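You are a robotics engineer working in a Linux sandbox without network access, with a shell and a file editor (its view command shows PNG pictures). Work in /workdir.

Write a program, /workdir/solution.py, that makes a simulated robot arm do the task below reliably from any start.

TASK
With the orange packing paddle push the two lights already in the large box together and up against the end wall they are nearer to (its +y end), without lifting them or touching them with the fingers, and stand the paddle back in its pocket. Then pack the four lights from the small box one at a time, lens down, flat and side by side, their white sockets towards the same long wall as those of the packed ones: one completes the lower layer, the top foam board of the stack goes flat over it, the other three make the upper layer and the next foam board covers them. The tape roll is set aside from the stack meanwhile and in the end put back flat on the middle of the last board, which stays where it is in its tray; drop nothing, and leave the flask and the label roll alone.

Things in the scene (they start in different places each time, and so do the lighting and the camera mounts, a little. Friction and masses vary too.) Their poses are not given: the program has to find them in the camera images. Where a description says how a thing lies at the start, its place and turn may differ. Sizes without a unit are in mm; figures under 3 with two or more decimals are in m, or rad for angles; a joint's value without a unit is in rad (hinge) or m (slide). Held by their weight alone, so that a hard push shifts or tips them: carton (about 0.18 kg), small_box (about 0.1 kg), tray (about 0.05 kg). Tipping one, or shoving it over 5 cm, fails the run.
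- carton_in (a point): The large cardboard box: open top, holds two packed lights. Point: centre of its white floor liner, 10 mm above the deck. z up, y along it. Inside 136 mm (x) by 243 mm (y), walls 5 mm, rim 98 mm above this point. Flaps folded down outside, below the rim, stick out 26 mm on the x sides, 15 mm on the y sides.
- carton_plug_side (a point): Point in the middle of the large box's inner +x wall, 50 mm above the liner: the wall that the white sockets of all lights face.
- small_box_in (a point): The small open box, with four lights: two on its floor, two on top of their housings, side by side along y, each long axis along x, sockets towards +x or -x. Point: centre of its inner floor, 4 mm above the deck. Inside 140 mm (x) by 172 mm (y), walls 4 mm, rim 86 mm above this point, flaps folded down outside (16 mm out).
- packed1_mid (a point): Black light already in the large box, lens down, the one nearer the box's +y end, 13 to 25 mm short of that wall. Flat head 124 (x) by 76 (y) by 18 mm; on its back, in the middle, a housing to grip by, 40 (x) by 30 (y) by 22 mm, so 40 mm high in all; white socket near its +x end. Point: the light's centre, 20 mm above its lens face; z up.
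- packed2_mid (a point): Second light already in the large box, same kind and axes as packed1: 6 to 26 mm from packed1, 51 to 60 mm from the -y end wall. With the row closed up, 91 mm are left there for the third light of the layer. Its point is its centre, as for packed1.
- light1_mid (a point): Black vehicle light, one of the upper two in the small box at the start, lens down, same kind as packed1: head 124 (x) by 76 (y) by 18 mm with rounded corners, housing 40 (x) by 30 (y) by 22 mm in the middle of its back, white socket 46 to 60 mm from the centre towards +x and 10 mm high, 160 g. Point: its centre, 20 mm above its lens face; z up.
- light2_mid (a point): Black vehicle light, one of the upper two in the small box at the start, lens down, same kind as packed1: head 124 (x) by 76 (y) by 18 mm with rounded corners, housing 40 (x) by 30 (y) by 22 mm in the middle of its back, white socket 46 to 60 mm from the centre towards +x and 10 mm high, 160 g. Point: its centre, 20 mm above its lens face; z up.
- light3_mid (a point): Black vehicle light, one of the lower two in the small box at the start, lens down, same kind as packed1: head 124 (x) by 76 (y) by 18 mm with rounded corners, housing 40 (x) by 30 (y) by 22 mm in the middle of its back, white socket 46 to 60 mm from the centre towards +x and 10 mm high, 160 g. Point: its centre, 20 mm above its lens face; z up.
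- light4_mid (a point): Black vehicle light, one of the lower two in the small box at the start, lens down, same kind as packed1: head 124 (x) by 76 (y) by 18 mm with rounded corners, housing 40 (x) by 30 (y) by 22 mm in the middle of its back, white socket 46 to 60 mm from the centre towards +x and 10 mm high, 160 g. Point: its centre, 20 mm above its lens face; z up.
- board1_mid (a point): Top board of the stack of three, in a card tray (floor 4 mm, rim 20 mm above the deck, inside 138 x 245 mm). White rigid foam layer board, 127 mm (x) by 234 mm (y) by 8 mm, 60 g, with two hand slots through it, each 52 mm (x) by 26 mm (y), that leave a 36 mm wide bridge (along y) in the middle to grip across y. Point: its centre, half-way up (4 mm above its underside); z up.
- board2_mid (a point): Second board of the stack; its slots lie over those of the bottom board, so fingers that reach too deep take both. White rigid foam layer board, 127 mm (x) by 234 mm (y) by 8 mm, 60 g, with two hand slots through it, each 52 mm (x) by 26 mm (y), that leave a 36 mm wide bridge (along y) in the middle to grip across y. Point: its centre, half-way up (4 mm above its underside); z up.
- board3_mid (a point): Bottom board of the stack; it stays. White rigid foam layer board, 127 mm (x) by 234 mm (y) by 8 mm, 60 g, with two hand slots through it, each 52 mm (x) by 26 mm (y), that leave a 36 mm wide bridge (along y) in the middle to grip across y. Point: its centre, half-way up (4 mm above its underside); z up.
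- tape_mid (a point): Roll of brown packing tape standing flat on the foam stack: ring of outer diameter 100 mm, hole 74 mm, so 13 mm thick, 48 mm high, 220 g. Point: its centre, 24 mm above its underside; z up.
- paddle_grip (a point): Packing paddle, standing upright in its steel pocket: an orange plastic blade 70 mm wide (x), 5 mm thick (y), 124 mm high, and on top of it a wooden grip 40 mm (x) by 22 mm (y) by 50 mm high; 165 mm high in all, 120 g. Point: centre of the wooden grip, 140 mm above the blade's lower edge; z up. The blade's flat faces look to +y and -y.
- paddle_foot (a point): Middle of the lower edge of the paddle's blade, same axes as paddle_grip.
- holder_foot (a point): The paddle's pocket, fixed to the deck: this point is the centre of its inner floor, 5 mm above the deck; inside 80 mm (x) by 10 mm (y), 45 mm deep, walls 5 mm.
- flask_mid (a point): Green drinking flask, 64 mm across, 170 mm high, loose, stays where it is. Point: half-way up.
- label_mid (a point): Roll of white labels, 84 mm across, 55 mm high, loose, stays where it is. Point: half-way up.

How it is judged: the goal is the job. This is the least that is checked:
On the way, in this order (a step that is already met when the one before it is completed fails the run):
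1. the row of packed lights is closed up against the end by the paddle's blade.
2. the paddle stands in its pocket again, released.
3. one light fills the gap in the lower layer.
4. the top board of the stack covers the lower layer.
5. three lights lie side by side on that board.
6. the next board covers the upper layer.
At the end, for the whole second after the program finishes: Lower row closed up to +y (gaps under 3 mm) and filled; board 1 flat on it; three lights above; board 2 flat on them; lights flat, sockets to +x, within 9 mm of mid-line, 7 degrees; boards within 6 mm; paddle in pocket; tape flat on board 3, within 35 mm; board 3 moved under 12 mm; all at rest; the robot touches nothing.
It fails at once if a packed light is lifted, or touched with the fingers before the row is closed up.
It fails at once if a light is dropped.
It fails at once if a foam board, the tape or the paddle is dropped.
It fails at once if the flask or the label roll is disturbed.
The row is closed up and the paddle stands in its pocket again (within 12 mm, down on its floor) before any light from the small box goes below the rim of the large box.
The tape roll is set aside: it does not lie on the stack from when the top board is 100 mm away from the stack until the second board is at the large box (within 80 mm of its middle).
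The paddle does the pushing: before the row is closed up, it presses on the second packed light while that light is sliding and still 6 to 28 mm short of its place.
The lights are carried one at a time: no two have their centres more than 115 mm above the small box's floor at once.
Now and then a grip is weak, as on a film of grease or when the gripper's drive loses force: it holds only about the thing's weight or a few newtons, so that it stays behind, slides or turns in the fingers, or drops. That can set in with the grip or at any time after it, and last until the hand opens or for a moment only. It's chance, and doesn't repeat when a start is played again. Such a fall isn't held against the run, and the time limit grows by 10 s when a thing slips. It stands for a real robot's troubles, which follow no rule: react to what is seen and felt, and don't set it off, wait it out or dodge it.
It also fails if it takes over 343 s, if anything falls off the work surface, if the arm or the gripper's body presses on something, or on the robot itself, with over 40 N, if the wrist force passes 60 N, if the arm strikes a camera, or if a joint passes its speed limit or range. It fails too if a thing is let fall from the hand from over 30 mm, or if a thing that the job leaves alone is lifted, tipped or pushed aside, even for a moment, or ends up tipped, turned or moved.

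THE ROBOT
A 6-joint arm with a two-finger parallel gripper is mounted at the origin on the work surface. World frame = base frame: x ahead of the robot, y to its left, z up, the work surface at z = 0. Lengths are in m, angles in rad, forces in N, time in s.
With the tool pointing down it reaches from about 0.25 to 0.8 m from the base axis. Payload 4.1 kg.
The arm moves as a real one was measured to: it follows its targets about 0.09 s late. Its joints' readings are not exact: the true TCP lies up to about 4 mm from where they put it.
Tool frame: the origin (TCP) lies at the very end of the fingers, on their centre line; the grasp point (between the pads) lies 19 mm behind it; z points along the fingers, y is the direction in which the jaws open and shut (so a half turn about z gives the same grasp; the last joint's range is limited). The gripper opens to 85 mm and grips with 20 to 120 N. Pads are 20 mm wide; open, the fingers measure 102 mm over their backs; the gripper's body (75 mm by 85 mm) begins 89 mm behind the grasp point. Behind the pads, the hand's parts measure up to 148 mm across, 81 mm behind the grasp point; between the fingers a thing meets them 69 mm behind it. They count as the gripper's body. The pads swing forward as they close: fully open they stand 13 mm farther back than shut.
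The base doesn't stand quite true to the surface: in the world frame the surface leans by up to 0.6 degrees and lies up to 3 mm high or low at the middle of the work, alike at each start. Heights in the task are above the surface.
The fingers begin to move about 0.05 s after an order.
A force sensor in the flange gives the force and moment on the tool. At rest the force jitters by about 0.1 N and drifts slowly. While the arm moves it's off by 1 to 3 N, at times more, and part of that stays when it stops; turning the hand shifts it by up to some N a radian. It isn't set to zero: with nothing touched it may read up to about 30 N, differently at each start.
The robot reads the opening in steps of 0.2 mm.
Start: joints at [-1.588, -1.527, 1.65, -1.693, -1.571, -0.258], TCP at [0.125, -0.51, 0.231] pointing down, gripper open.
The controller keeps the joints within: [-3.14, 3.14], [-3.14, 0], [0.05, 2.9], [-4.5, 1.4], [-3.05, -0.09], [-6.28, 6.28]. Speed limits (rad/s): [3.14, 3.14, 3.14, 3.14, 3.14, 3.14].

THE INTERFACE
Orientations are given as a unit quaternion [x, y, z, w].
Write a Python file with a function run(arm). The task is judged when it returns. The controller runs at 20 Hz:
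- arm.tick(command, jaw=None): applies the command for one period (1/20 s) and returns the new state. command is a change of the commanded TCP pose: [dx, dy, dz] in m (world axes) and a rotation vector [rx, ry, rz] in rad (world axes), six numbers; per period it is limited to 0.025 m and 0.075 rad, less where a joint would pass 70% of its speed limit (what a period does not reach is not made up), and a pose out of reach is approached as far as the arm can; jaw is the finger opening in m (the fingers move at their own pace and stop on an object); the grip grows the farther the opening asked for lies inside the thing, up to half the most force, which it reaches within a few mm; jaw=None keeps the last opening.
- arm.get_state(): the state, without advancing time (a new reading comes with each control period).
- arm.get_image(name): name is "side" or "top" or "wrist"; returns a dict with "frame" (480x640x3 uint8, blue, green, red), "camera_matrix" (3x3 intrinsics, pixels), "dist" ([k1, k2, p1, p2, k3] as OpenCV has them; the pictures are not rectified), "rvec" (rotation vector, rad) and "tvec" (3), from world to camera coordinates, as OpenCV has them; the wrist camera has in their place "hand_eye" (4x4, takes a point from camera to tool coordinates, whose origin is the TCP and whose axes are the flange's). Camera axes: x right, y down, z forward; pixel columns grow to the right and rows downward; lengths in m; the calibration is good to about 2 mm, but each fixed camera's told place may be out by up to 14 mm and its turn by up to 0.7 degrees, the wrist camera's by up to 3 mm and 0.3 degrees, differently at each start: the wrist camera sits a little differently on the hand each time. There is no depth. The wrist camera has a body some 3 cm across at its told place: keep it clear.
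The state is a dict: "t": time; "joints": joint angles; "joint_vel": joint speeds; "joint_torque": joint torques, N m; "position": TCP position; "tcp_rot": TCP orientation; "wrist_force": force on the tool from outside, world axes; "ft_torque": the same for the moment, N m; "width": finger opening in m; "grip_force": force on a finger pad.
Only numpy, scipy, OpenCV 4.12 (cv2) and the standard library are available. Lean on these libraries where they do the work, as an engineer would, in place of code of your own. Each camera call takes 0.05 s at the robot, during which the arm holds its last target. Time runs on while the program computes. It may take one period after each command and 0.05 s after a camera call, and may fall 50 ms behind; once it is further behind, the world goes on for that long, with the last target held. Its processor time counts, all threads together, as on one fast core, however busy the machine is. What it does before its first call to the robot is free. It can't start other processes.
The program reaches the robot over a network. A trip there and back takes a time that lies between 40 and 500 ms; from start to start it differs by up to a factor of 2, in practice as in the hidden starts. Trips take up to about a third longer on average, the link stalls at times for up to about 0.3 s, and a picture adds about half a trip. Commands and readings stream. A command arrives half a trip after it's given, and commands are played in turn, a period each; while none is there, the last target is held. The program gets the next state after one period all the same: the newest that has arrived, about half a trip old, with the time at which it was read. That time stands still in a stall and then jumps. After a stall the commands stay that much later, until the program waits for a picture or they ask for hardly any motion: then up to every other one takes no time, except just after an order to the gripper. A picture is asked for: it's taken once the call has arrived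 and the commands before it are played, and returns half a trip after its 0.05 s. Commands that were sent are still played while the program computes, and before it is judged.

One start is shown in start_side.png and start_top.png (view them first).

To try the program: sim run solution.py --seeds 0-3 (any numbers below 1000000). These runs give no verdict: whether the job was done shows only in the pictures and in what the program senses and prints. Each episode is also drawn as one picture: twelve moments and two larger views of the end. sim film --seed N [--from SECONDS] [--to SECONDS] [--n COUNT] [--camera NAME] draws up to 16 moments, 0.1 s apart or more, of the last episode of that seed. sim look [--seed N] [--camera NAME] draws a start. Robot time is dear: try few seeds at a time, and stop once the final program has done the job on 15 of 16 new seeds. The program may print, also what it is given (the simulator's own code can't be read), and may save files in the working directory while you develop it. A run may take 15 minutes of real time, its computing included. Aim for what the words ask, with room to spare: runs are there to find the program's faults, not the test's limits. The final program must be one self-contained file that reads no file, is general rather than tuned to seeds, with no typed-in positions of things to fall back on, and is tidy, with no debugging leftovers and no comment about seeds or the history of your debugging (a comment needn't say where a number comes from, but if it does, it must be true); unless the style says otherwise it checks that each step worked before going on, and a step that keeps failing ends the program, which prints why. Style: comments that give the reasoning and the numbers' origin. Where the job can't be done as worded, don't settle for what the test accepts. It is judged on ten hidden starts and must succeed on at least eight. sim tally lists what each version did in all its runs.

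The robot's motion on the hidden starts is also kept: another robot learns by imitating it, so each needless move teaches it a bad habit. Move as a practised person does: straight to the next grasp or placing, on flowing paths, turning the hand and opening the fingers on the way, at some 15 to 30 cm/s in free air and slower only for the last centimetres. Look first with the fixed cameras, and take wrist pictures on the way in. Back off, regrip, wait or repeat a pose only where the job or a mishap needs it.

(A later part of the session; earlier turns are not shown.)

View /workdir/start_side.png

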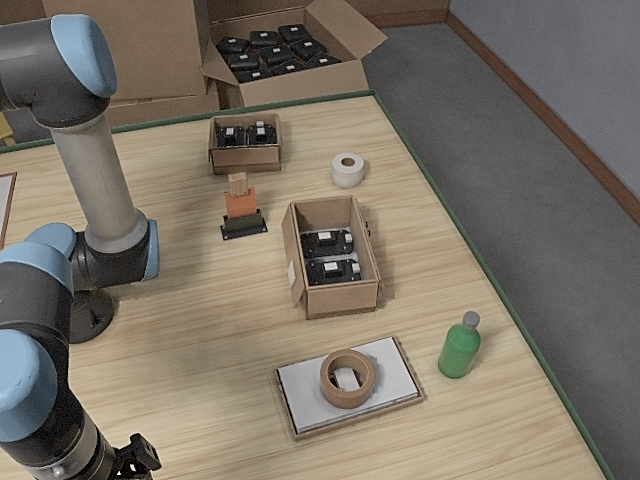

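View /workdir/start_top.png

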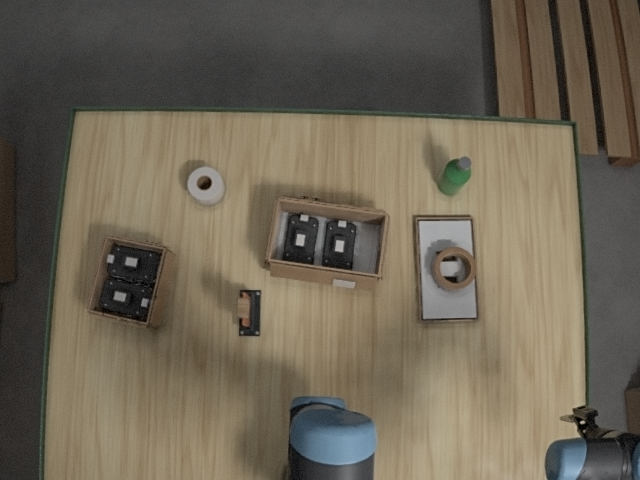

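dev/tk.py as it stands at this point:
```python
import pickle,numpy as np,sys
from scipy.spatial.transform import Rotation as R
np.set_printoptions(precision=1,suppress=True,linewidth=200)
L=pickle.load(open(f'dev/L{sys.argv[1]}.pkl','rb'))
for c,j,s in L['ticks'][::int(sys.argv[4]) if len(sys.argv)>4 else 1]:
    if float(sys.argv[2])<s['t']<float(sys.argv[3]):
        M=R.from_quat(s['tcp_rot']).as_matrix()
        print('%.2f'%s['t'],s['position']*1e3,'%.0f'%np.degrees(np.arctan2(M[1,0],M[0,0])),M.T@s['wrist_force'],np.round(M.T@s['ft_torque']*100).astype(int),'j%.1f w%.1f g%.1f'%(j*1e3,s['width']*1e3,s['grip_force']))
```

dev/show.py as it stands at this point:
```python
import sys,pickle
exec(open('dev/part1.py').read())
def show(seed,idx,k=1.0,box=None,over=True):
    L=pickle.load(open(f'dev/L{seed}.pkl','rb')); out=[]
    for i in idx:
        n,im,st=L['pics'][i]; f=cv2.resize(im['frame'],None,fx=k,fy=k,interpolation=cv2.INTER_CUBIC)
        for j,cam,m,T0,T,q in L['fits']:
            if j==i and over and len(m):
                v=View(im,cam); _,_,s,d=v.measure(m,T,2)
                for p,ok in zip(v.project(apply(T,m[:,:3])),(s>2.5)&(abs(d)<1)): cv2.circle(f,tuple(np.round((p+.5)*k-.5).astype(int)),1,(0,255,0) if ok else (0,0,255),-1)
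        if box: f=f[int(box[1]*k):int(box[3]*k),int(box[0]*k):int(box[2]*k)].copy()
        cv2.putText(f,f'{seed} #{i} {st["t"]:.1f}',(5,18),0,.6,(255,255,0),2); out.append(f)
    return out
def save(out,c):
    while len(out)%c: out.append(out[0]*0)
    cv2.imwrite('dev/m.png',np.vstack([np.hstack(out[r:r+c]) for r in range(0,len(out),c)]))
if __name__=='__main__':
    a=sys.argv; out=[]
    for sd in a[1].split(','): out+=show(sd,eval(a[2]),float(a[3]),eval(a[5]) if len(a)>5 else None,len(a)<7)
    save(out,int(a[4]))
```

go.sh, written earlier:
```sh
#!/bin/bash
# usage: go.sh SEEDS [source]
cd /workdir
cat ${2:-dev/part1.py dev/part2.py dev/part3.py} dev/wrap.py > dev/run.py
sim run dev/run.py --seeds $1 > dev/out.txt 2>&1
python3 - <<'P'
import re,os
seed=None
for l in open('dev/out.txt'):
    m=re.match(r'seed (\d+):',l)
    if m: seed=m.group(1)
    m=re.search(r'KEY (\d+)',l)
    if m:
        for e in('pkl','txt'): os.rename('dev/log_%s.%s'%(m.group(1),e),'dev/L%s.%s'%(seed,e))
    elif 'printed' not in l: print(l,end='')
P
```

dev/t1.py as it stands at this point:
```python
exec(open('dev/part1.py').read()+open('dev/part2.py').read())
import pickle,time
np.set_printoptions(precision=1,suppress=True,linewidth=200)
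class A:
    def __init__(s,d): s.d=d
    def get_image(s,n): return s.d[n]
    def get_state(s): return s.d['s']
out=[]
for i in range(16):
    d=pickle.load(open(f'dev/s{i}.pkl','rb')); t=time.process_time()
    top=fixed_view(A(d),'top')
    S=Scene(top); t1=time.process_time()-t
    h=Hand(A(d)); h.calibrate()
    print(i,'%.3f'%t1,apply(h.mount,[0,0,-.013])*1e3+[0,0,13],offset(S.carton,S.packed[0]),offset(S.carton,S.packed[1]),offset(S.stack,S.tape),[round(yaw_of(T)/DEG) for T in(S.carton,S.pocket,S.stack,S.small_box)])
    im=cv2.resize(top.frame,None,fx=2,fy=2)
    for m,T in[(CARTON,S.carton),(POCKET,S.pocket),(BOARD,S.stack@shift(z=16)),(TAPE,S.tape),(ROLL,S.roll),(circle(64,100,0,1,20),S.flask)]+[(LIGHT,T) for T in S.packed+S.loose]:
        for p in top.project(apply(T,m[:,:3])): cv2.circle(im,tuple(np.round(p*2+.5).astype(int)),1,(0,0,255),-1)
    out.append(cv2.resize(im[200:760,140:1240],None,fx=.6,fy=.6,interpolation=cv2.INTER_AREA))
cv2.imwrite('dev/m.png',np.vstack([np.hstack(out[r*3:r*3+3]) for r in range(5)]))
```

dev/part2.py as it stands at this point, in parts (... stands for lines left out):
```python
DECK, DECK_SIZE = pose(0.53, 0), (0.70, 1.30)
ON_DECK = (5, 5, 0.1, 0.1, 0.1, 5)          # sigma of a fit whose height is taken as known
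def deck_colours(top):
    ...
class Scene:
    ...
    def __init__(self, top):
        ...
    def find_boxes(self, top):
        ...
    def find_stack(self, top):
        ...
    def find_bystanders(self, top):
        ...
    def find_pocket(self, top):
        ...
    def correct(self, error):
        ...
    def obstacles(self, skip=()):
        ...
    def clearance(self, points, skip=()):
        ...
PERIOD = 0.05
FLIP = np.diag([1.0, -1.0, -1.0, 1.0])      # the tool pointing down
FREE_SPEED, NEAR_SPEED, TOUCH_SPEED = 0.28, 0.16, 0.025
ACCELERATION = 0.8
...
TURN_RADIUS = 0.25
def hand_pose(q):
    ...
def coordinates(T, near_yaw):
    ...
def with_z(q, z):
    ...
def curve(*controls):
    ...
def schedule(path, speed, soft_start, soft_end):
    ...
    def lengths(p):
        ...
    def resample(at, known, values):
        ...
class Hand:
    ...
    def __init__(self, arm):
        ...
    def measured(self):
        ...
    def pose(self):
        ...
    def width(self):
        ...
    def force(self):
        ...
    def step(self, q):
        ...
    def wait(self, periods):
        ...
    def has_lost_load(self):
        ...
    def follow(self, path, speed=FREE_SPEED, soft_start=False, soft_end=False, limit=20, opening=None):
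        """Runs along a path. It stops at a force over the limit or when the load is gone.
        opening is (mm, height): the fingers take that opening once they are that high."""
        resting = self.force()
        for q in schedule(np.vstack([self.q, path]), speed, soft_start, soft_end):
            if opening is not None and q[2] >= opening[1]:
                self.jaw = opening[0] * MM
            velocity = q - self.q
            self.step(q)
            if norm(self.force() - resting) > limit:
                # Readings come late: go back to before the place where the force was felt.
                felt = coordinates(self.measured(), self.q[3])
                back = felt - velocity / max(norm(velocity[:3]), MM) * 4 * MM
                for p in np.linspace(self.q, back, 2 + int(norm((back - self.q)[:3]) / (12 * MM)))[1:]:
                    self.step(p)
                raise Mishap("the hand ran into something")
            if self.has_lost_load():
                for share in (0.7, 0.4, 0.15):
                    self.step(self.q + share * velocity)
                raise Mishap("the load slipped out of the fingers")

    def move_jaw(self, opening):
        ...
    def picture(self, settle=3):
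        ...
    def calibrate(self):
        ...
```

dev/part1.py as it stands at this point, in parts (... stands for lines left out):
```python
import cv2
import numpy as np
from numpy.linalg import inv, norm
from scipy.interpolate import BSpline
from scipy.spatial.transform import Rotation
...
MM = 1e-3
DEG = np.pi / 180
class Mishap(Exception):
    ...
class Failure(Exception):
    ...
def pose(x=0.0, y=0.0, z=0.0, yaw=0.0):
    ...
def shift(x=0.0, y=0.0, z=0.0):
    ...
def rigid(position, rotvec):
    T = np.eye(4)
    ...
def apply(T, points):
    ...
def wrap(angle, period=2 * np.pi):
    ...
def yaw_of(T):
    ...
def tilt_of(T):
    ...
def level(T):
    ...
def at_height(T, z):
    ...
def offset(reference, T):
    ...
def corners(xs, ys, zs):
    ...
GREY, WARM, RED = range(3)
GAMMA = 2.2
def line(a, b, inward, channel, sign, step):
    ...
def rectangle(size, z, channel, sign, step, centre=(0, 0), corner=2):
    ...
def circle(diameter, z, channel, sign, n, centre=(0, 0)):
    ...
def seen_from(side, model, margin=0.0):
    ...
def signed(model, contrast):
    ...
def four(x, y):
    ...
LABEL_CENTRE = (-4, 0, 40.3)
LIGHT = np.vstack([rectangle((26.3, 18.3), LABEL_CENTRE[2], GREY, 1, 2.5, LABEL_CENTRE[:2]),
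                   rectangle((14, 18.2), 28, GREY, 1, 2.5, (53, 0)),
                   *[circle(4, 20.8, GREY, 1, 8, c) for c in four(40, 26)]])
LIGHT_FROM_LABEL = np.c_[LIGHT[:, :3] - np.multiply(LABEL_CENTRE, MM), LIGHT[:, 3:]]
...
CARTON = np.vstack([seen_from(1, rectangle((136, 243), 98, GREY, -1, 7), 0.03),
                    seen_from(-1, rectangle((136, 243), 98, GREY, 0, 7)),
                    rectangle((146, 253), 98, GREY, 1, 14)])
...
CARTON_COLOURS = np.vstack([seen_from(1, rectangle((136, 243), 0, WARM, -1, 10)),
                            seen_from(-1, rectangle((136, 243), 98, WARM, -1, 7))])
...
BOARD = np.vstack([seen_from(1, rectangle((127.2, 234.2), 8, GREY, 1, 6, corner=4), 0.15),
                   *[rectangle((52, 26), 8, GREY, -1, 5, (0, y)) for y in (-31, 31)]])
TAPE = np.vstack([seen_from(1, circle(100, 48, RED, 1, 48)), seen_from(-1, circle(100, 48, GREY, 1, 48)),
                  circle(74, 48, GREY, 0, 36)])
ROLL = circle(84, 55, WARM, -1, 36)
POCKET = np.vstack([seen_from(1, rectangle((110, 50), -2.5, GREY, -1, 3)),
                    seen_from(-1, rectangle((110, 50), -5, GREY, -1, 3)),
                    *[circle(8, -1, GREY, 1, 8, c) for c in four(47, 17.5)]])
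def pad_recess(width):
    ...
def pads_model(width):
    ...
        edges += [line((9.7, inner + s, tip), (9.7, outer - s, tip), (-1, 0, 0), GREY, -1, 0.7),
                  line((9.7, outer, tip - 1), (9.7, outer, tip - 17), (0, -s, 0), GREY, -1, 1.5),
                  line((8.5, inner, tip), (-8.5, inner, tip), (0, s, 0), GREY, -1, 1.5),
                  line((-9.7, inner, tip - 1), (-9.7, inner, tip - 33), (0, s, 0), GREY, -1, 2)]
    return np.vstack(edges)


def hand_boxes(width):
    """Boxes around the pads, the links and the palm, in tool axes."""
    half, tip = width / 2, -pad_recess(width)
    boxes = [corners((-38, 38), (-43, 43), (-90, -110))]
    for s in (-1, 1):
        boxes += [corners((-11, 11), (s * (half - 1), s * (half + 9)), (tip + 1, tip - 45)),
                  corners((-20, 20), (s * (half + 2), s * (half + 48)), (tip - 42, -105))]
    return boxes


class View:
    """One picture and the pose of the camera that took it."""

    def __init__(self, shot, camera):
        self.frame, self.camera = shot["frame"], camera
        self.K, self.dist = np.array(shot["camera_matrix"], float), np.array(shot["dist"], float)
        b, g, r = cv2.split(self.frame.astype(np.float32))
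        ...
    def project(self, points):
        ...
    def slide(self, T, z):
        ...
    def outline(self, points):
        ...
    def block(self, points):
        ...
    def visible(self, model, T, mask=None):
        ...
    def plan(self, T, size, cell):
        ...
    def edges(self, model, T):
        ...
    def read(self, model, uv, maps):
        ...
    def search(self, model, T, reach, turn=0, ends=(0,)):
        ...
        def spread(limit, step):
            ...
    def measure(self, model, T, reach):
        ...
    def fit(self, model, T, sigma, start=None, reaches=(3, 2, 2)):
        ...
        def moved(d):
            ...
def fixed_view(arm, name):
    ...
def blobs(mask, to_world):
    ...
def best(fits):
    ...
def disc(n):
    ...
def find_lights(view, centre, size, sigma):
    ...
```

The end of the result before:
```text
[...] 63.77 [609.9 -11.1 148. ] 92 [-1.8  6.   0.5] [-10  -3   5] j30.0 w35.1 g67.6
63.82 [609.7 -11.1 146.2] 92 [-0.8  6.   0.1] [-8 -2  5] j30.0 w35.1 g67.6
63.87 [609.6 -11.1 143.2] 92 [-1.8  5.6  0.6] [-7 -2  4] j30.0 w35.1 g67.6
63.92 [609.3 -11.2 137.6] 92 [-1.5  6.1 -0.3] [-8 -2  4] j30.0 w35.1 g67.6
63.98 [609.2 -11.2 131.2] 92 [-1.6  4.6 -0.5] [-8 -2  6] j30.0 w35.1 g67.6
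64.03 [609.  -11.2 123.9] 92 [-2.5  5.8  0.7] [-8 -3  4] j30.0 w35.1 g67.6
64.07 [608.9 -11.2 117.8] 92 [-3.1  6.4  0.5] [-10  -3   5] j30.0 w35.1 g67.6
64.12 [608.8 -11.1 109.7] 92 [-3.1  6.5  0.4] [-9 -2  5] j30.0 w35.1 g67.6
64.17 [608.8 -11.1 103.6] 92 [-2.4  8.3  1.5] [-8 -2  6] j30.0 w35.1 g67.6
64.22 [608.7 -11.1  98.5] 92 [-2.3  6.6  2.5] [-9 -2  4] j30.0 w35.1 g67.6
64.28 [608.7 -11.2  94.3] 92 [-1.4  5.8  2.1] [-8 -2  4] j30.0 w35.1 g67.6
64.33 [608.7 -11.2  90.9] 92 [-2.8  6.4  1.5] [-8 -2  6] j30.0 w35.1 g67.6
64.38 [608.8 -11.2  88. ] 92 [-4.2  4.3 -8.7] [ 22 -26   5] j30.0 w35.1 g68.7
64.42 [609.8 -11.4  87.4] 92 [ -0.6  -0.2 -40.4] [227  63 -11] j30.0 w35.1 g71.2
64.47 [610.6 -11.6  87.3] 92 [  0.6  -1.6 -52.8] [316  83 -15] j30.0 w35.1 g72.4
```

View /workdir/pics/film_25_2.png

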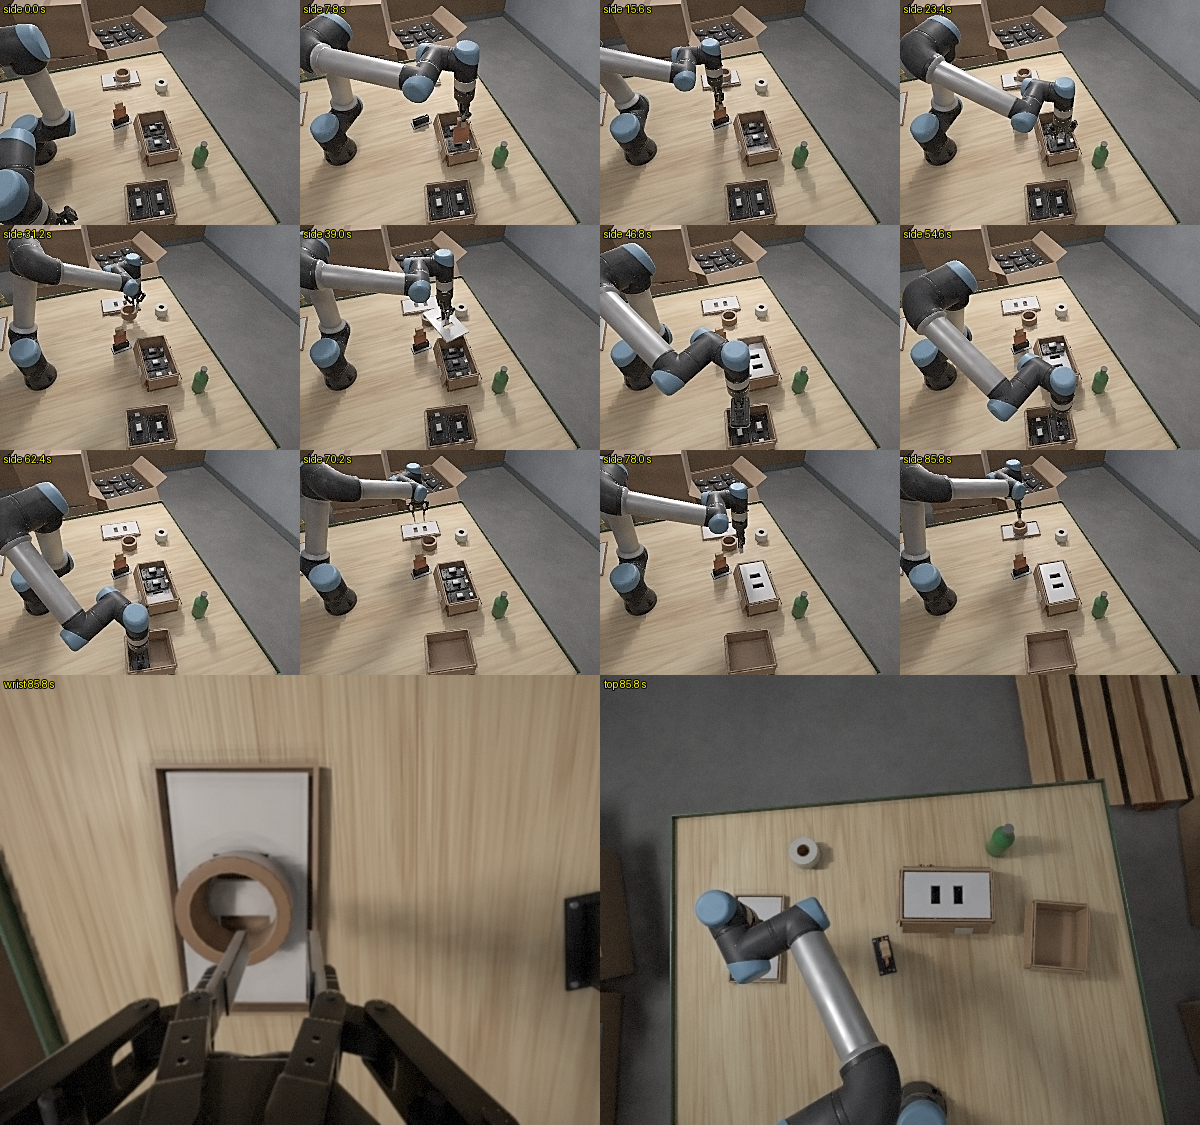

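```bash
cd /workdir; python3 dev/tk.py 3 60.2 63 2; python3 dev/show.py 3 [24,11,12,13] 1.5 2; sim film --seed 1 --from 5 --to 6.8 --n 8
```

View /workdir/dev/m.png

```text
60.27 [ 441.4 -460.    27.2] -8 [ 5.8 -1.4 -0.3] [ 1  9 -1] j30.0 w54.1 g0.0
60.38 [ 441.4 -460.    27. ] -8 [ 6.5 -1.1 -0.5] [ 1  9 -2] j30.0 w41.8 g0.0
60.48 [ 441.6 -460.4   27.6] -8 [ 5.  -1.4 -7.6] [ 35 -22  -4] j30.0 w36.3 g60.9
60.58 [ 441.6 -460.4   27.6] -8 [ 5.5 -1.5 -7.7] [ 35 -22  -5] j30.0 w36.3 g60.9
60.67 [ 441.5 -460.2   27.9] -8 [ 6.4 -0.9  2.2] [ 0  9 -2] j30.0 w36.3 g60.3
60.77 [ 441.3 -459.8   30. ] -8 [ 7.2 -0.8  1.8] [ 0  9 -2] j30.0 w36.3 g60.3
60.88 [ 441.2 -459.7   38. ] -8 [ 6.5 -0.8  2.6] [ 0  9 -2] j30.0 w36.3 g60.3
60.98 [ 441.2 -459.7   52.5] -8 [ 6.5 -1.8  3.6] [ 1  6 -2] j30.0 w36.3 g60.1
61.07 [ 441.3 -459.8   72.3] -8 [ 7.7 -2.1  1.1] [ 2 10 -2] j30.0 w39.3 g9.9
61.17 [ 441.5 -460.1   98.6] -8 [ 5.5 -1.1 -0.1] [ 0  6 -3] j30.0 w35.1 g67.6
61.27 [ 441.6 -460.   117.6] -8 [ 6.2  0.3 -0.1] [-5  8  0] j30.0 w35.1 g67.6
61.38 [ 442.3 -457.9  130.1] -7 [5.5 0.2 0.8] [-14   5  -2] j30.0 w35.1 g67.6
61.48 [ 445.  -450.6  139.5] -6 [ 6.4  1.1 -1. ] [-19   3  -2] j30.0 w35.1 g67.6
61.57 [ 449.7 -437.9  146.1] -3 [ 5.4  2.1 -0.4] [-17   4  -1] j30.0 w35.1 g67.6
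61.67 [ 457.4 -417.6  151. ] 1 [4.7 0.7 0.6] [-11   4  -1] j30.0 w35.1 g67.6
61.77 [ 467.6 -390.6  153.2] 7 [5.5 2.7 1. ] [-3  7 -1] j30.0 w35.1 g67.6
61.88 [ 476.9 -365.9  153.6] 13 [5.3 2.8 2.4] [-12   3   0] j30.0 w35.1 g67.6
61.98 [ 486.4 -340.6  153.5] 18 [5.  3.4 3.1] [-3  6  1] j30.0 w35.1 g67.6
62.08 [ 496.1 -314.5  153.5] 24 [5.2 3.9 2.4] [-4  6  2] j30.0 w35.1 g67.6
62.17 [ 505.9 -288.5  153.5] 30 [5.2 3.4 0.3] [-6  6  1] j30.0 w35.1 g67.6
62.27 [ 515.7 -262.4  153.5] 36 [4.5 6.1 3.6] [-6  5  3] j30.0 w35.1 g67.6
62.38 [ 525.5 -236.4  153.6] 42 [3.3 3.6 3.6] [-8  5  3] j30.0 w35.1 g67.6
62.47 [ 534.4 -212.5  153.5] 47 [4.  4.3 0.6] [-7  5  3] j30.0 w35.1 g67.6
62.58 [ 545.  -184.3  153.5] 53 [1.6 4.9 1.5] [-7  3  4] j30.0 w35.1 g67.6
62.67 [ 554.8 -158.2  153.5] 59 [2.5 6.2 1.7] [-8  2  5] j30.0 w35.1 g67.6
62.77 [ 563.8 -134.4  153.5] 64 [3.3 5.5 2.3] [-9  1  5] j30.0 w35.1 g67.6
62.88 [ 574.3 -106.1  153.5] 71 [ 2.1  4.9 -0.3] [-9  1  5] j30.0 w35.1 g67.6
62.98 [584.1 -80.1 153.5] 76 [ 0.2  5.1 -1.4] [-8  0  5] j30.0 w35.1 g67.6
picture: /workdir/pics/part_0_1.png
```

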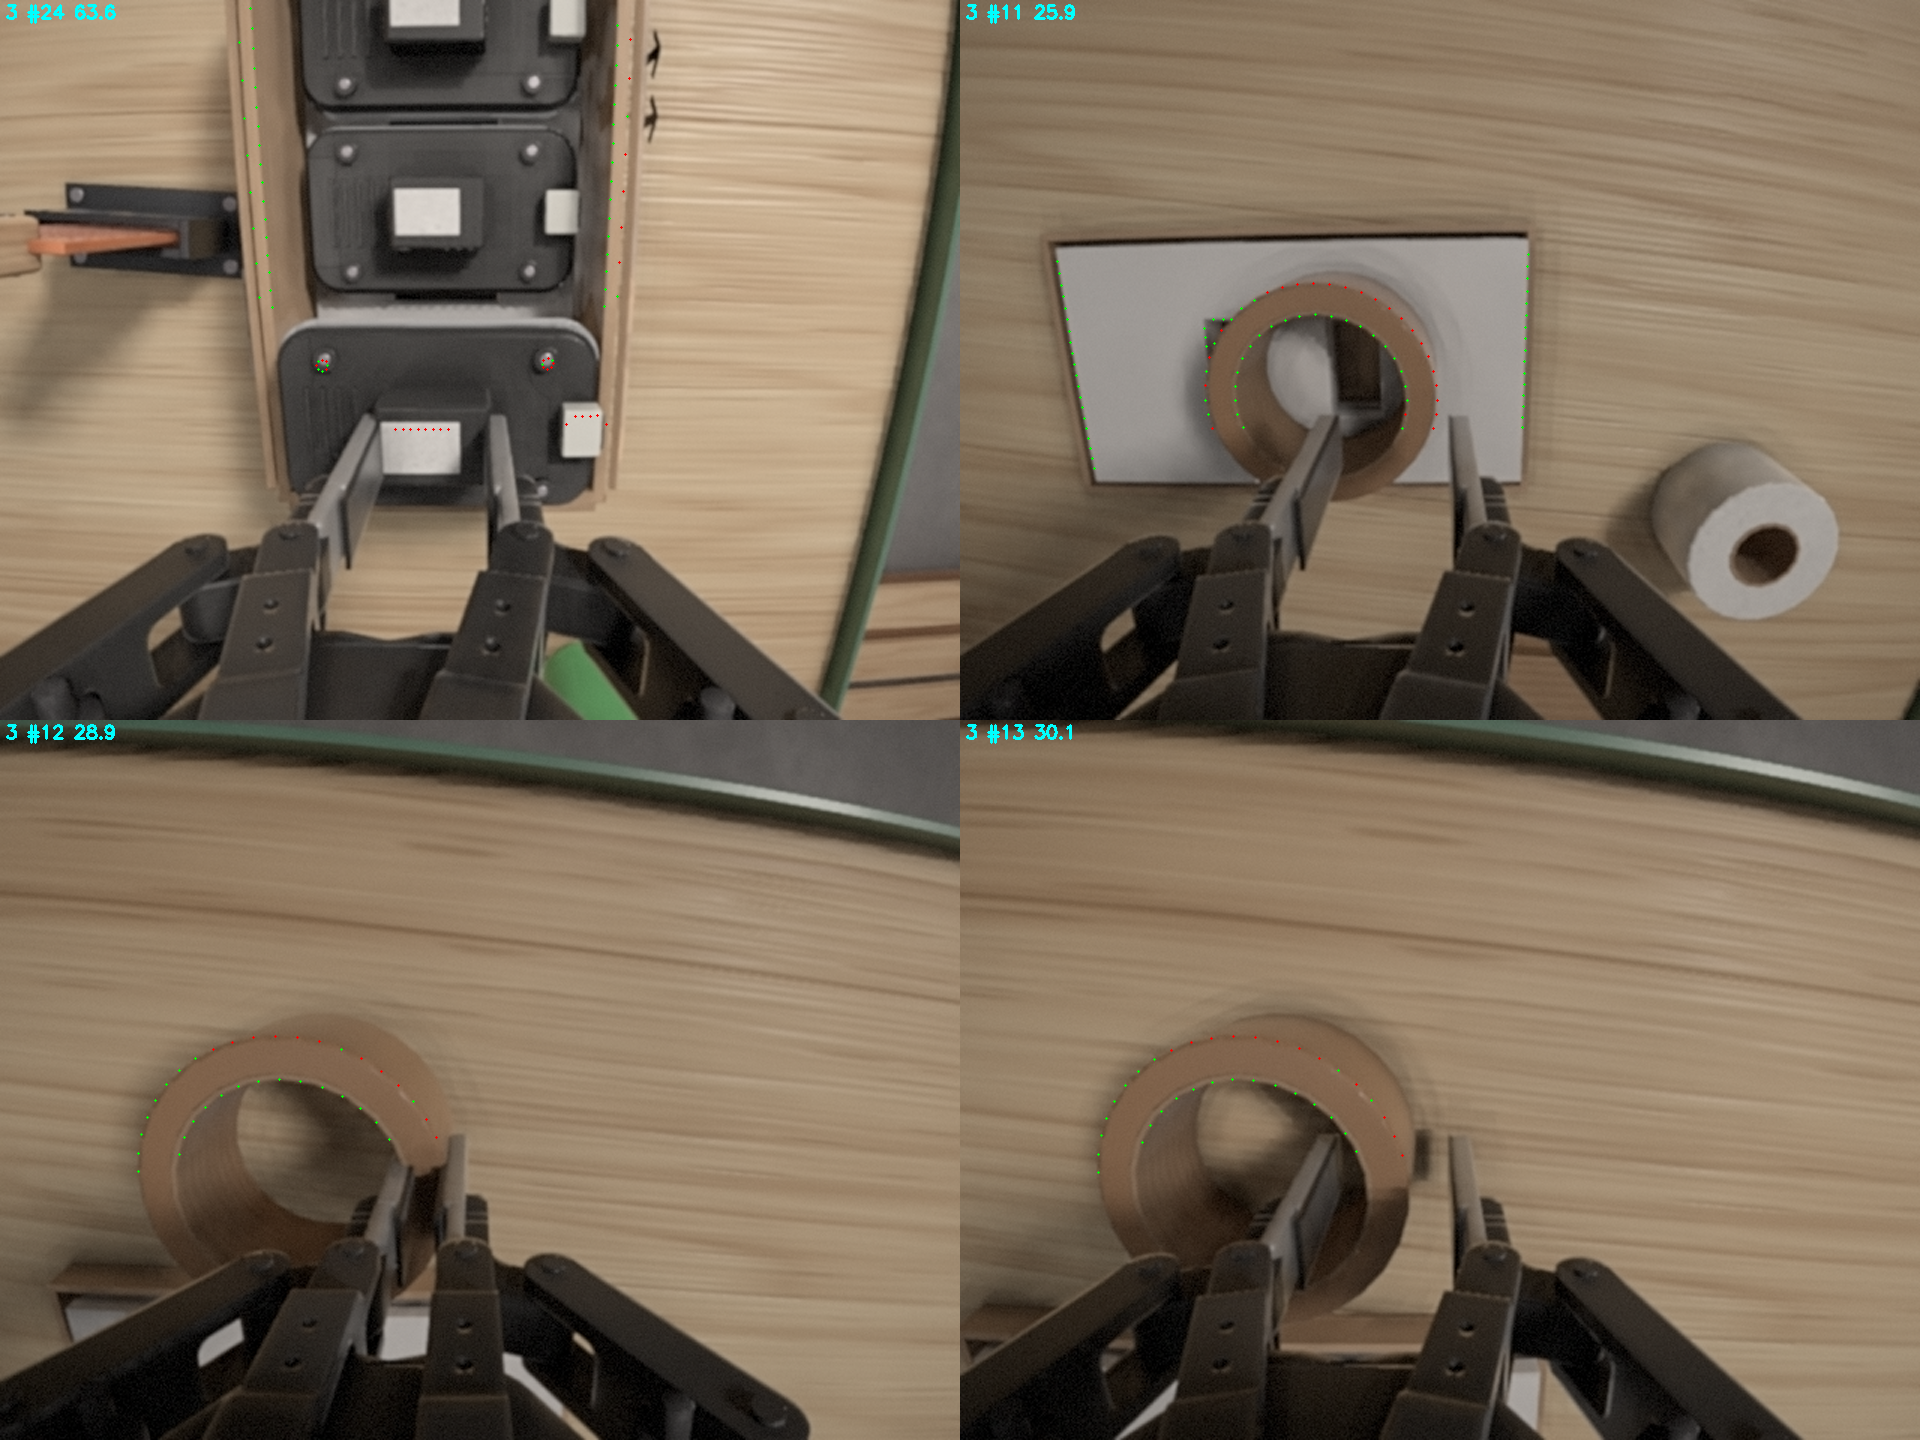

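```bash
cd /workdir; python3 - <<'E'
s=open('dev/part2.py').read()
a=s.index("        resting = self.force()"); 
s=s.replace('''            if norm(self.force() - resting) > limit:''','''            resting += 0.15 * (self.force() - resting)
            if norm(self.force() - resting) > limit:''')
open('dev/part2.py','w').write(s)
s=open('dev/part1.py').read()
a=s.index("def hand_boxes"); b=s.index("class View")
s=s[:a]+'''def hand_boxes(width):
    """Boxes around the links, the pads and the fingers' backs, in tool axes."""
    half, tip = width / 2, -pad_recess(width)
    boxes = [corners((-20, 20), (-75, 75), (tip - 86, -135))]
    for s in (-1, 1):
        boxes += [corners((-11, 11), (s * (half - 1), s * (half + 9)), (tip + 1, tip - 86)),
                  corners((-8, 8), (s * half, s * (half + 18)), (tip - 30, tip - 86))]
    return boxes


'''+s[b:]
open('dev/part1.py','w').write(s)
E
cat > dev/exp.py <<'E'

def touch(J,name,z_expect):
    h=J.hand; h.wait(6); f0=h.force(); out=[]
    for i in range(60):
        h.step(with_z(h.q,h.q[2]-0.00015)); 
        if abs(h.force()[2]-f0[2])>2: break
    h.wait(6); f=h.force()[2]-f0[2]
    print('touch',name,'true-expected z',round((h.q[2]-z_expect)*1e3-f/14,2),'f',round(f,1),'w',h.width())
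    h.follow([with_z(h.q,h.q[2]+0.02)])
def ramp(J,kind):
    h=J.hand; h.move_jaw(kind.width+3); o=[]
    for d in (0,1,2,3,4,6):
        h.jaw=(kind.width-d)*MM; h.wait(7); o.append((d,round(h.width(),1),round(h.state['grip_force'],1)))
    print('ramp',kind.name,o)
def run(arm):
    J=Job(arm); h=J.hand; g=J.grip
    def grip(kind,T):
        ramp(J,kind)
        if kind is A_PADDLE:
            h.move_jaw(30); h.move_jaw(20); h.wait(6); f0=h.force(); o=[]; print(h.state['grip_force'])
            for i in range(30):
                h.step(with_z(h.q,h.q[2]-0.0002)); o.append(round(h.force()[2]-f0[2]))
                if o[-1]<-45: break
            print('slip',o)
        if kind is A_TAPE: g(kind,T)
        else: h.move_jaw(kind.opening)
    J.grip=grip
    J.take_paddle(); J.clear_height=.18
    L=J.take_light(J.scene.loose[0])
    h.follow([with_z(h.q,L[2,3]+.055)]); h.move_jaw(2); h.follow([with_z(h.q,L[2,3]+.044)]); touch(J,'light',L[2,3]+.040)
    J.move_tape(J.free_spot(J.scene.tape,50),True); J.take_board(2); z=J.scene.stack[2,3]+.024
    h.follow([with_z(h.q,z+.015)]); h.move_jaw(2); h.follow([with_z(h.q,z+.004)]); touch(J,'board',z)
E
dev/go.sh 4-6 "dev/part1.py dev/part2.py dev/part3.py dev/exp.py"; cat dev/L[456].txt
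```

```text
seed 4: ran (41.85 s, 0.2 s of it while the program computed)
  peaks (forces smoothed over 0.04 s; joint_speed as a share of its limit): {'wrist_N': 58.81, 'joint_speed': 0.39}
seed 5: ran (42.31 s, 0.19 s of it while the program computed)
  peaks (forces smoothed over 0.04 s; joint_speed as a share of its limit): {'wrist_N': 54.63, 'joint_speed': 0.46}
seed 6: ran (40.78 s, 0.23 s of it while the program computed)
  peaks (forces smoothed over 0.04 s; joint_speed as a share of its limit): {'wrist_N': 52.79, 'joint_speed': 0.3}
seed 4 drawn, picture: /workdir/pics/film_28_4.png
seed 5 drawn, picture: /workdir/pics/film_28_5.png
seed 6 drawn, picture: /workdir/pics/film_28_6.png
3 run
   4.0 #2 pocket [ 9.  -4.6  1.5] [ 0.  -0.1  1. ] 0.99
   7.5 #2 ramp paddle [(0, 21.9, 0.0), (1, 21.5, 17.6), (2, 20.8, 35.1), (3, 20.1, 52.4), (4, 19.9, 58.9), (6, 19.9, 58.9)]
   8.4 #2 35.09162127971649
   9.4 #2 slip [0, 0, 0, 0, 0, -3, -6, -10, -13, -17, -19, -23, -26, -30, -33, -35, -38, -41, -43, -46]
  12.9 #4 light [-1.7 -4.1 -0.9] [0.1 0.2 0.9] 1.0
  16.1 #4 ramp light [(0, 40.0, 1.0), (1, 39.3, 12.5), (2, 38.6, 24.8), (3, 37.7, 37.1), (4, 37.0, 49.2), (6, 36.3, 60.3)]
  19.4 #4 touch light true-expected z 1.51 f -7.1 w 2.079
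  22.9 #5 stack [-4.9  3.9  0.7] [0.2 0.1 2.1] 1.0
  22.9 #5 tape [-0.6  0.1 -0.1] [ 0.1  0.  -0. ] 0.3
  26.2 #5 ramp tape [(0, 14.1, 3.0), (1, 13.2, 10.3), (2, 12.5, 18.9), (3, 11.5, 28.7), (4, 10.9, 39.2), (6, 9.7, 55.6)]
  28.2 #5 grip tape 9.7 55.6
  29.9 #6 in hand [ 1.1 -0.6 -0.9] [-1.5 -1.6  0. ] 0.35
  31.1 #7 placed [-0.4  2.9 -2.1] [ 0.8  0.3 -0. ] 0.6
  32.8 #8 board [ 0.3 -1.2 -0.3] [-0.1  0.  -0.1] 0.93
  36.2 #8 ramp board [(0, 36.5, 0.3), (1, 35.3, 9.1), (2, 34.4, 18.7), (3, 33.7, 28.3), (4, 32.8, 37.7), (6, 31.4, 56.0)]
  40.0 #8 touch board true-expected z 0.4 f -4.2 w 2.079
   4.1 #2 pocket [ 1.3 -0.4  0.9] [-0.  -0.   1.3] 0.99
   7.4 #2 ramp paddle [(0, 21.9, 0.7), (1, 21.5, 17.9), (2, 20.8, 35.6), (3, 20.1, 53.1), (4, 19.9, 58.9), (6, 19.9, 58.9)]
   8.2 #2 35.56252419948578
   9.1 #2 slip [0, 0, -3, -6, -9, -11, -15, -18, -21, -24, -27, -30, -33, -36, -38, -39, -42, -37, -47]
  11.9 #4 light [-1.7 -3.7  0.3] [0.1 0.2 1.1] 1.0
  15.1 #4 ramp light [(0, 40.0, 0.2), (1, 39.3, 12.3), (2, 38.6, 24.5), (3, 37.7, 36.6), (4, 37.0, 48.6), (6, 36.3, 60.2)]
  18.6 #4 touch light true-expected z 0.75 f -7.0 w 2.079
  23.2 #5 stack [5.1 0.2 0.3] [ 0.1 -0.2  0.4] 1.0
  23.2 #5 tape [0.3 0.8 0. ] [ 0.1 -0.2 -0. ] 0.42
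  26.5 #5 ramp tape [(0, 14.1, 0.1), (1, 12.9, 2.0), (2, 12.0, 6.0), (3, 11.3, 16.1), (4, 10.6, 27.6), (6, 9.0, 52.3)]
  28.6 #5 grip tape 8.8 58.9
  30.3 #6 in hand [ 1.1 -2.3 -1.3] [-2.3 -1.7 -0. ] 0.63
  31.5 #7 placed [-1.7  0.7 -0.2] [-0.7 -0.3 -0. ] 0.41
  33.2 #8 board [-0.2 -0.8  0.7] [ 0.1 -0.5  0.2] 0.98
  36.5 #8 ramp board [(0, 36.0, 0.2), (1, 35.1, 9.5), (2, 34.4, 18.9), (3, 33.5, 28.3), (4, 32.8, 37.5), (6, 31.2, 56.9)]
  40.5 #8 touch board true-expected z -0.14 f -7.2 w 2.079
   4.1 #2 pocket [4.5 6.1 1.3] [ 0.  -0.1  0.2] 0.96
   7.5 #2 ramp paddle [(0, 21.9, 0.1), (1, 21.5, 17.7), (2, 20.8, 35.3), (3, 20.1, 52.7), (4, 19.9, 58.9), (6, 19.9, 58.9)]
   8.2 #2 35.2685683965683
   9.1 #2 slip [0, 0, -2, -6, -10, -13, -16, -19, -23, -26, -25, -32, -34, -37, -39, -33, -44, -48]
  11.7 #4 light [ 0.9 -1.4 -0.1] [ 0.  0. -0.] 1.0
  15.1 #4 ramp light [(0, 40.0, 0.2), (1, 39.3, 12.4), (2, 38.6, 24.6), (3, 37.7, 36.7), (4, 37.0, 48.8), (6, 36.3, 60.5)]
  18.7 #4 touch light true-expected z 0.94 f -7.6 w 2.079
  22.4 #5 stack [-1.2 -0.8  0.7] [-0.1  0.2 -0.2] 1.0
  22.4 #5 tape [-1.9 -1.8 -0.3] [-0.2  0.1 -0. ] 0.41
  25.7 #5 ramp tape [(0, 14.1, 1.5), (1, 13.2, 8.1), (2, 12.5, 16.7), (3, 11.5, 26.5), (4, 10.9, 37.0), (6, 9.5, 56.0)]
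  27.8 #5 grip tape 9.5 56.0
  29.4 #6 in hand [-0.3 -1.8  0.2] [-1.3  0.5  0. ] 0.38
  30.6 #7 placed [-0.4  2.2 -1.8] [-0.6  0.1 -0. ] 0.59
  32.3 #8 board [ 0.7 -1.5 -0.3] [ 0.   0.1 -0.1] 0.96
  35.5 #8 ramp board [(0, 36.0, 0.1), (1, 35.1, 9.6), (2, 34.4, 19.1), (3, 33.5, 28.5), (4, 32.8, 37.9), (6, 31.2, 57.3)]
  39.0 #8 touch board true-expected z 0.12 f -4.4 w 2.079
```

```bash
cd /workdir; cat > dev/holds.py <<'E'
import pickle,numpy as np,sys
for sd in sys.argv[1:]:
    L=pickle.load(open(f'dev/L{sd}.pkl','rb')); seg=[]; 
    T=[(j,s) for c,j,s in L['ticks']]; cur=[]
    for j,s in T+[(1,None)]:
        if j is not None and round(j*1e3) in(12,30,26,4) and s: cur.append((j,s))
        else:
            if len(cur)>8:
                k=next((i for i,(j,s) in enumerate(cur) if s['grip_force']>5),0)+2
                w=np.array([s['width']*1e3 for j,s in cur[k:]]); g=np.array([s['grip_force'] for j,s in cur[k:]])
                if len(w): print(sd,'%.1f'%cur[0][1]['t'],round(cur[0][0]*1e3),'w %.1f %+.1f %+.1f  g %.1f %+.1f %+.1f'%(w[0],w.min()-w[0],w.max()-w[0],g[0],g.min()-g[0],g.max()-g[0]))
            cur=[]
E
python3 dev/holds.py 0 2 3; python3 dev/tk.py 2 29.2 31 1
```

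```text
0 4.6 12 w 19.9 +0.0 +0.0  g 59.8 -0.7 +0.0
0 17.2 30 w 36.3 +0.0 +0.0  g 60.6 -0.5 +0.0
0 25.7 4 w 8.8 +0.0 +0.0  g 59.2 -0.4 +0.0
0 32.5 26 w 31.0 +0.0 +0.0  g 61.2 -0.5 +0.0
0 40.9 30 w 36.3 +0.0 +0.0  g 60.3 -0.1 +0.0
2 5.0 12 w 19.9 +0.0 +0.0  g 60.2 -0.8 +0.0
2 19.5 30 w 36.3 +0.0 +0.0  g 60.8 -0.6 +0.0
2 29.2 4 w 9.5 +0.0 +0.0  g 59.0 -0.2 +0.0
2 35.7 26 w 31.0 +0.0 +0.0  g 61.1 -0.6 +0.0
2 45.3 30 w 36.3 +0.0 +0.0  g 60.6 -0.3 +0.0
2 53.7 30 w 36.3 +0.0 +0.0  g 61.0 -0.8 +0.0
2 62.1 30 w 36.3 +0.0 +0.0  g 60.9 -0.6 +0.0
2 71.2 26 w 31.0 +0.0 +0.0  g 61.2 -0.6 +0.0
2 80.2 4 w 9.0 +0.0 +0.0  g 59.0 -0.4 +0.0
3 4.8 12 w 19.9 +0.0 +0.0  g 60.0 -0.5 +0.0
3 18.4 30 w 36.3 +0.0 +0.0  g 61.1 -0.7 +0.0
3 26.8 4 w 8.5 +0.0 +0.0  g 60.3 -0.5 +0.0
3 32.7 26 w 31.0 +0.0 +0.0  g 60.7 -0.7 +0.0
3 41.7 30 w 36.3 +0.0 +0.0  g 60.9 -0.7 +0.0
3 51.1 30 w 36.3 +0.0 +0.0  g 61.0 -0.7 +0.0
3 60.2 30 w 36.3 -1.2 +3.0  g 60.9 -51.0 +11.5
29.21 [582.9 408.1  48.2] 85 [-5.5 -2.7 22.1] [31  8  8] j4.0 w38.1 g0.0
29.26 [582.9 408.1  47.1] 85 [-4.7 -2.6 22.1] [29  9  8] j4.0 w38.1 g0.0
29.30 [582.9 408.1  46.4] 85 [-5.1 -2.5 22.8] [30  8  8] j4.0 w38.1 g0.0
29.36 [582.9 408.1  46. ] 85 [-4.5 -2.4 22.6] [30  7  8] j4.0 w37.4 g0.0
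29.41 [582.9 408.1  45.9] 85 [-4.6 -2.6 22.5] [31  8  8] j4.0 w30.7 g0.0
29.46 [582.9 408.1  45.9] 85 [-4.5 -2.6 22.5] [29  8  9] j4.0 w23.3 g0.0
29.51 [582.9 408.1  45.9] 85 [-4.6 -2.9 22.4] [29  8  7] j4.0 w15.9 g0.0
29.56 [583.1 408.2  46.1] 85 [-3.7 -2.3 18.6] [36 24 13] j4.0 w9.5 g61.8
29.61 [583.1 408.2  46.1] 85 [-4.3 -2.5 20.6] [22 18  9] j4.0 w9.5 g59.0
29.65 [583.1 408.2  46.1] 85 [-4.5 -2.2 20.1] [25 17 10] j4.0 w9.5 g59.0
29.71 [583.1 408.2  46.1] 85 [-4.3 -2.6 20.5] [24 17  8] j4.0 w9.5 g58.9
29.76 [583.1 408.2  46.1] 85 [-4.3 -2.6 20.7] [24 16  9] j4.0 w9.5 g58.9
29.81 [583.1 408.2  46.1] 85 [-4.2 -2.4 20.5] [25 14  9] j4.0 w9.5 g58.9
29.86 [583.  408.2  46.2] 85 [-4.6 -2.4 24.1] [17 16  9] j4.0 w9.5 g58.7
29.91 [582.8 408.1  46.6] 85 [-4.7 -2.8 25.5] [24  7  7] j4.0 w9.5 g58.8
29.96 [582.7 408.   47.8] 85 [-5.6 -3.  25.3] [23  8  6] j4.0 w9.5 g58.8
30.01 [582.7 408.   49.9] 85 [-4.9 -2.5 25.8] [23  9  7] j4.0 w9.5 g58.8
30.06 [582.7 407.9  53.3] 85 [-4.4 -1.9 26.1] [23 11  6] j4.0 w9.5 g58.8
30.11 [582.6 407.6  57.9] 85 [-4.8 -2.4 25.8] [24 15  7] j4.0 w9.5 g58.8
30.16 [582.6 406.6  63.4] 85 [-4.  -3.7 24.5] [22 19  7] j4.0 w9.5 g58.8
30.21 [582.6 404.3  69. ] 85 [-2.5 -3.5 25.1] [24 22  8] j4.0 w9.5 g58.8
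30.26 [582.3 400.6  73.8] 85 [-3.6 -2.2 24.8] [25 23  7] j4.0 w9.5 g58.8
30.31 [582.1 395.1  77.7] 85 [-3.8 -2.  24.6] [23 27  8] j4.0 w9.5 g58.8
30.36 [581.7 387.6  80.4] 85 [-3.8 -2.7 23.7] [25 27  8] j4.0 w9.5 g58.8
30.41 [581.1 378.1  81.9] 85 [-2.8 -2.4 24.7] [24 26  7] j4.0 w9.5 g58.8
30.46 [580.4 366.8  82.5] 85 [-4.2 -2.9 25.3] [22 20  6] j4.0 w9.5 g58.8
30.50 [579.7 356.3  82.7] 85 [-3.7 -2.5 24.6] [24 16  6] j4.0 w9.5 g58.8
30.56 [578.7 340.8  82.7] 85 [-4.4 -1.9 25.3] [24  9  6] j4.0 w9.5 g58.8
30.61 [577.9 327.2  82.7] 85 [-3.6 -2.5 25.1] [22  8  7] j4.0 w9.5 g58.8
30.63 [577.4 320.4  82.7] 85 [-5.  -3.7 24.7] [26  4  7] j4.0 w9.5 g58.8
30.63 [577.4 320.4  82.7] 85 [-5.  -3.7 24.7] [26  4  7] j4.0 w9.5 g58.8
30.63 [577.4 320.4  82.7] 85 [-5.  -3.7 24.7] [26  4  7] j4.0 w9.5 g58.8
30.63 [577.4 320.4  82.7] 85 [-5.  -3.7 24.7] [26  4  7] j4.0 w9.5 g58.8
30.63 [577.4 320.4  82.7] 85 [-5.  -3.7 24.7] [26  4  7] j4.0 w9.5 g58.8
30.91 [574.6 275.5  80.4] 85 [-5.1 -2.4 24.7] [22  1  7] j4.0 w9.5 g58.9
30.96 [574.5 275.4  80.4] 85 [-4.5 -2.7 24.5] [23  6  7] j4.0 w9.5 g58.9
```

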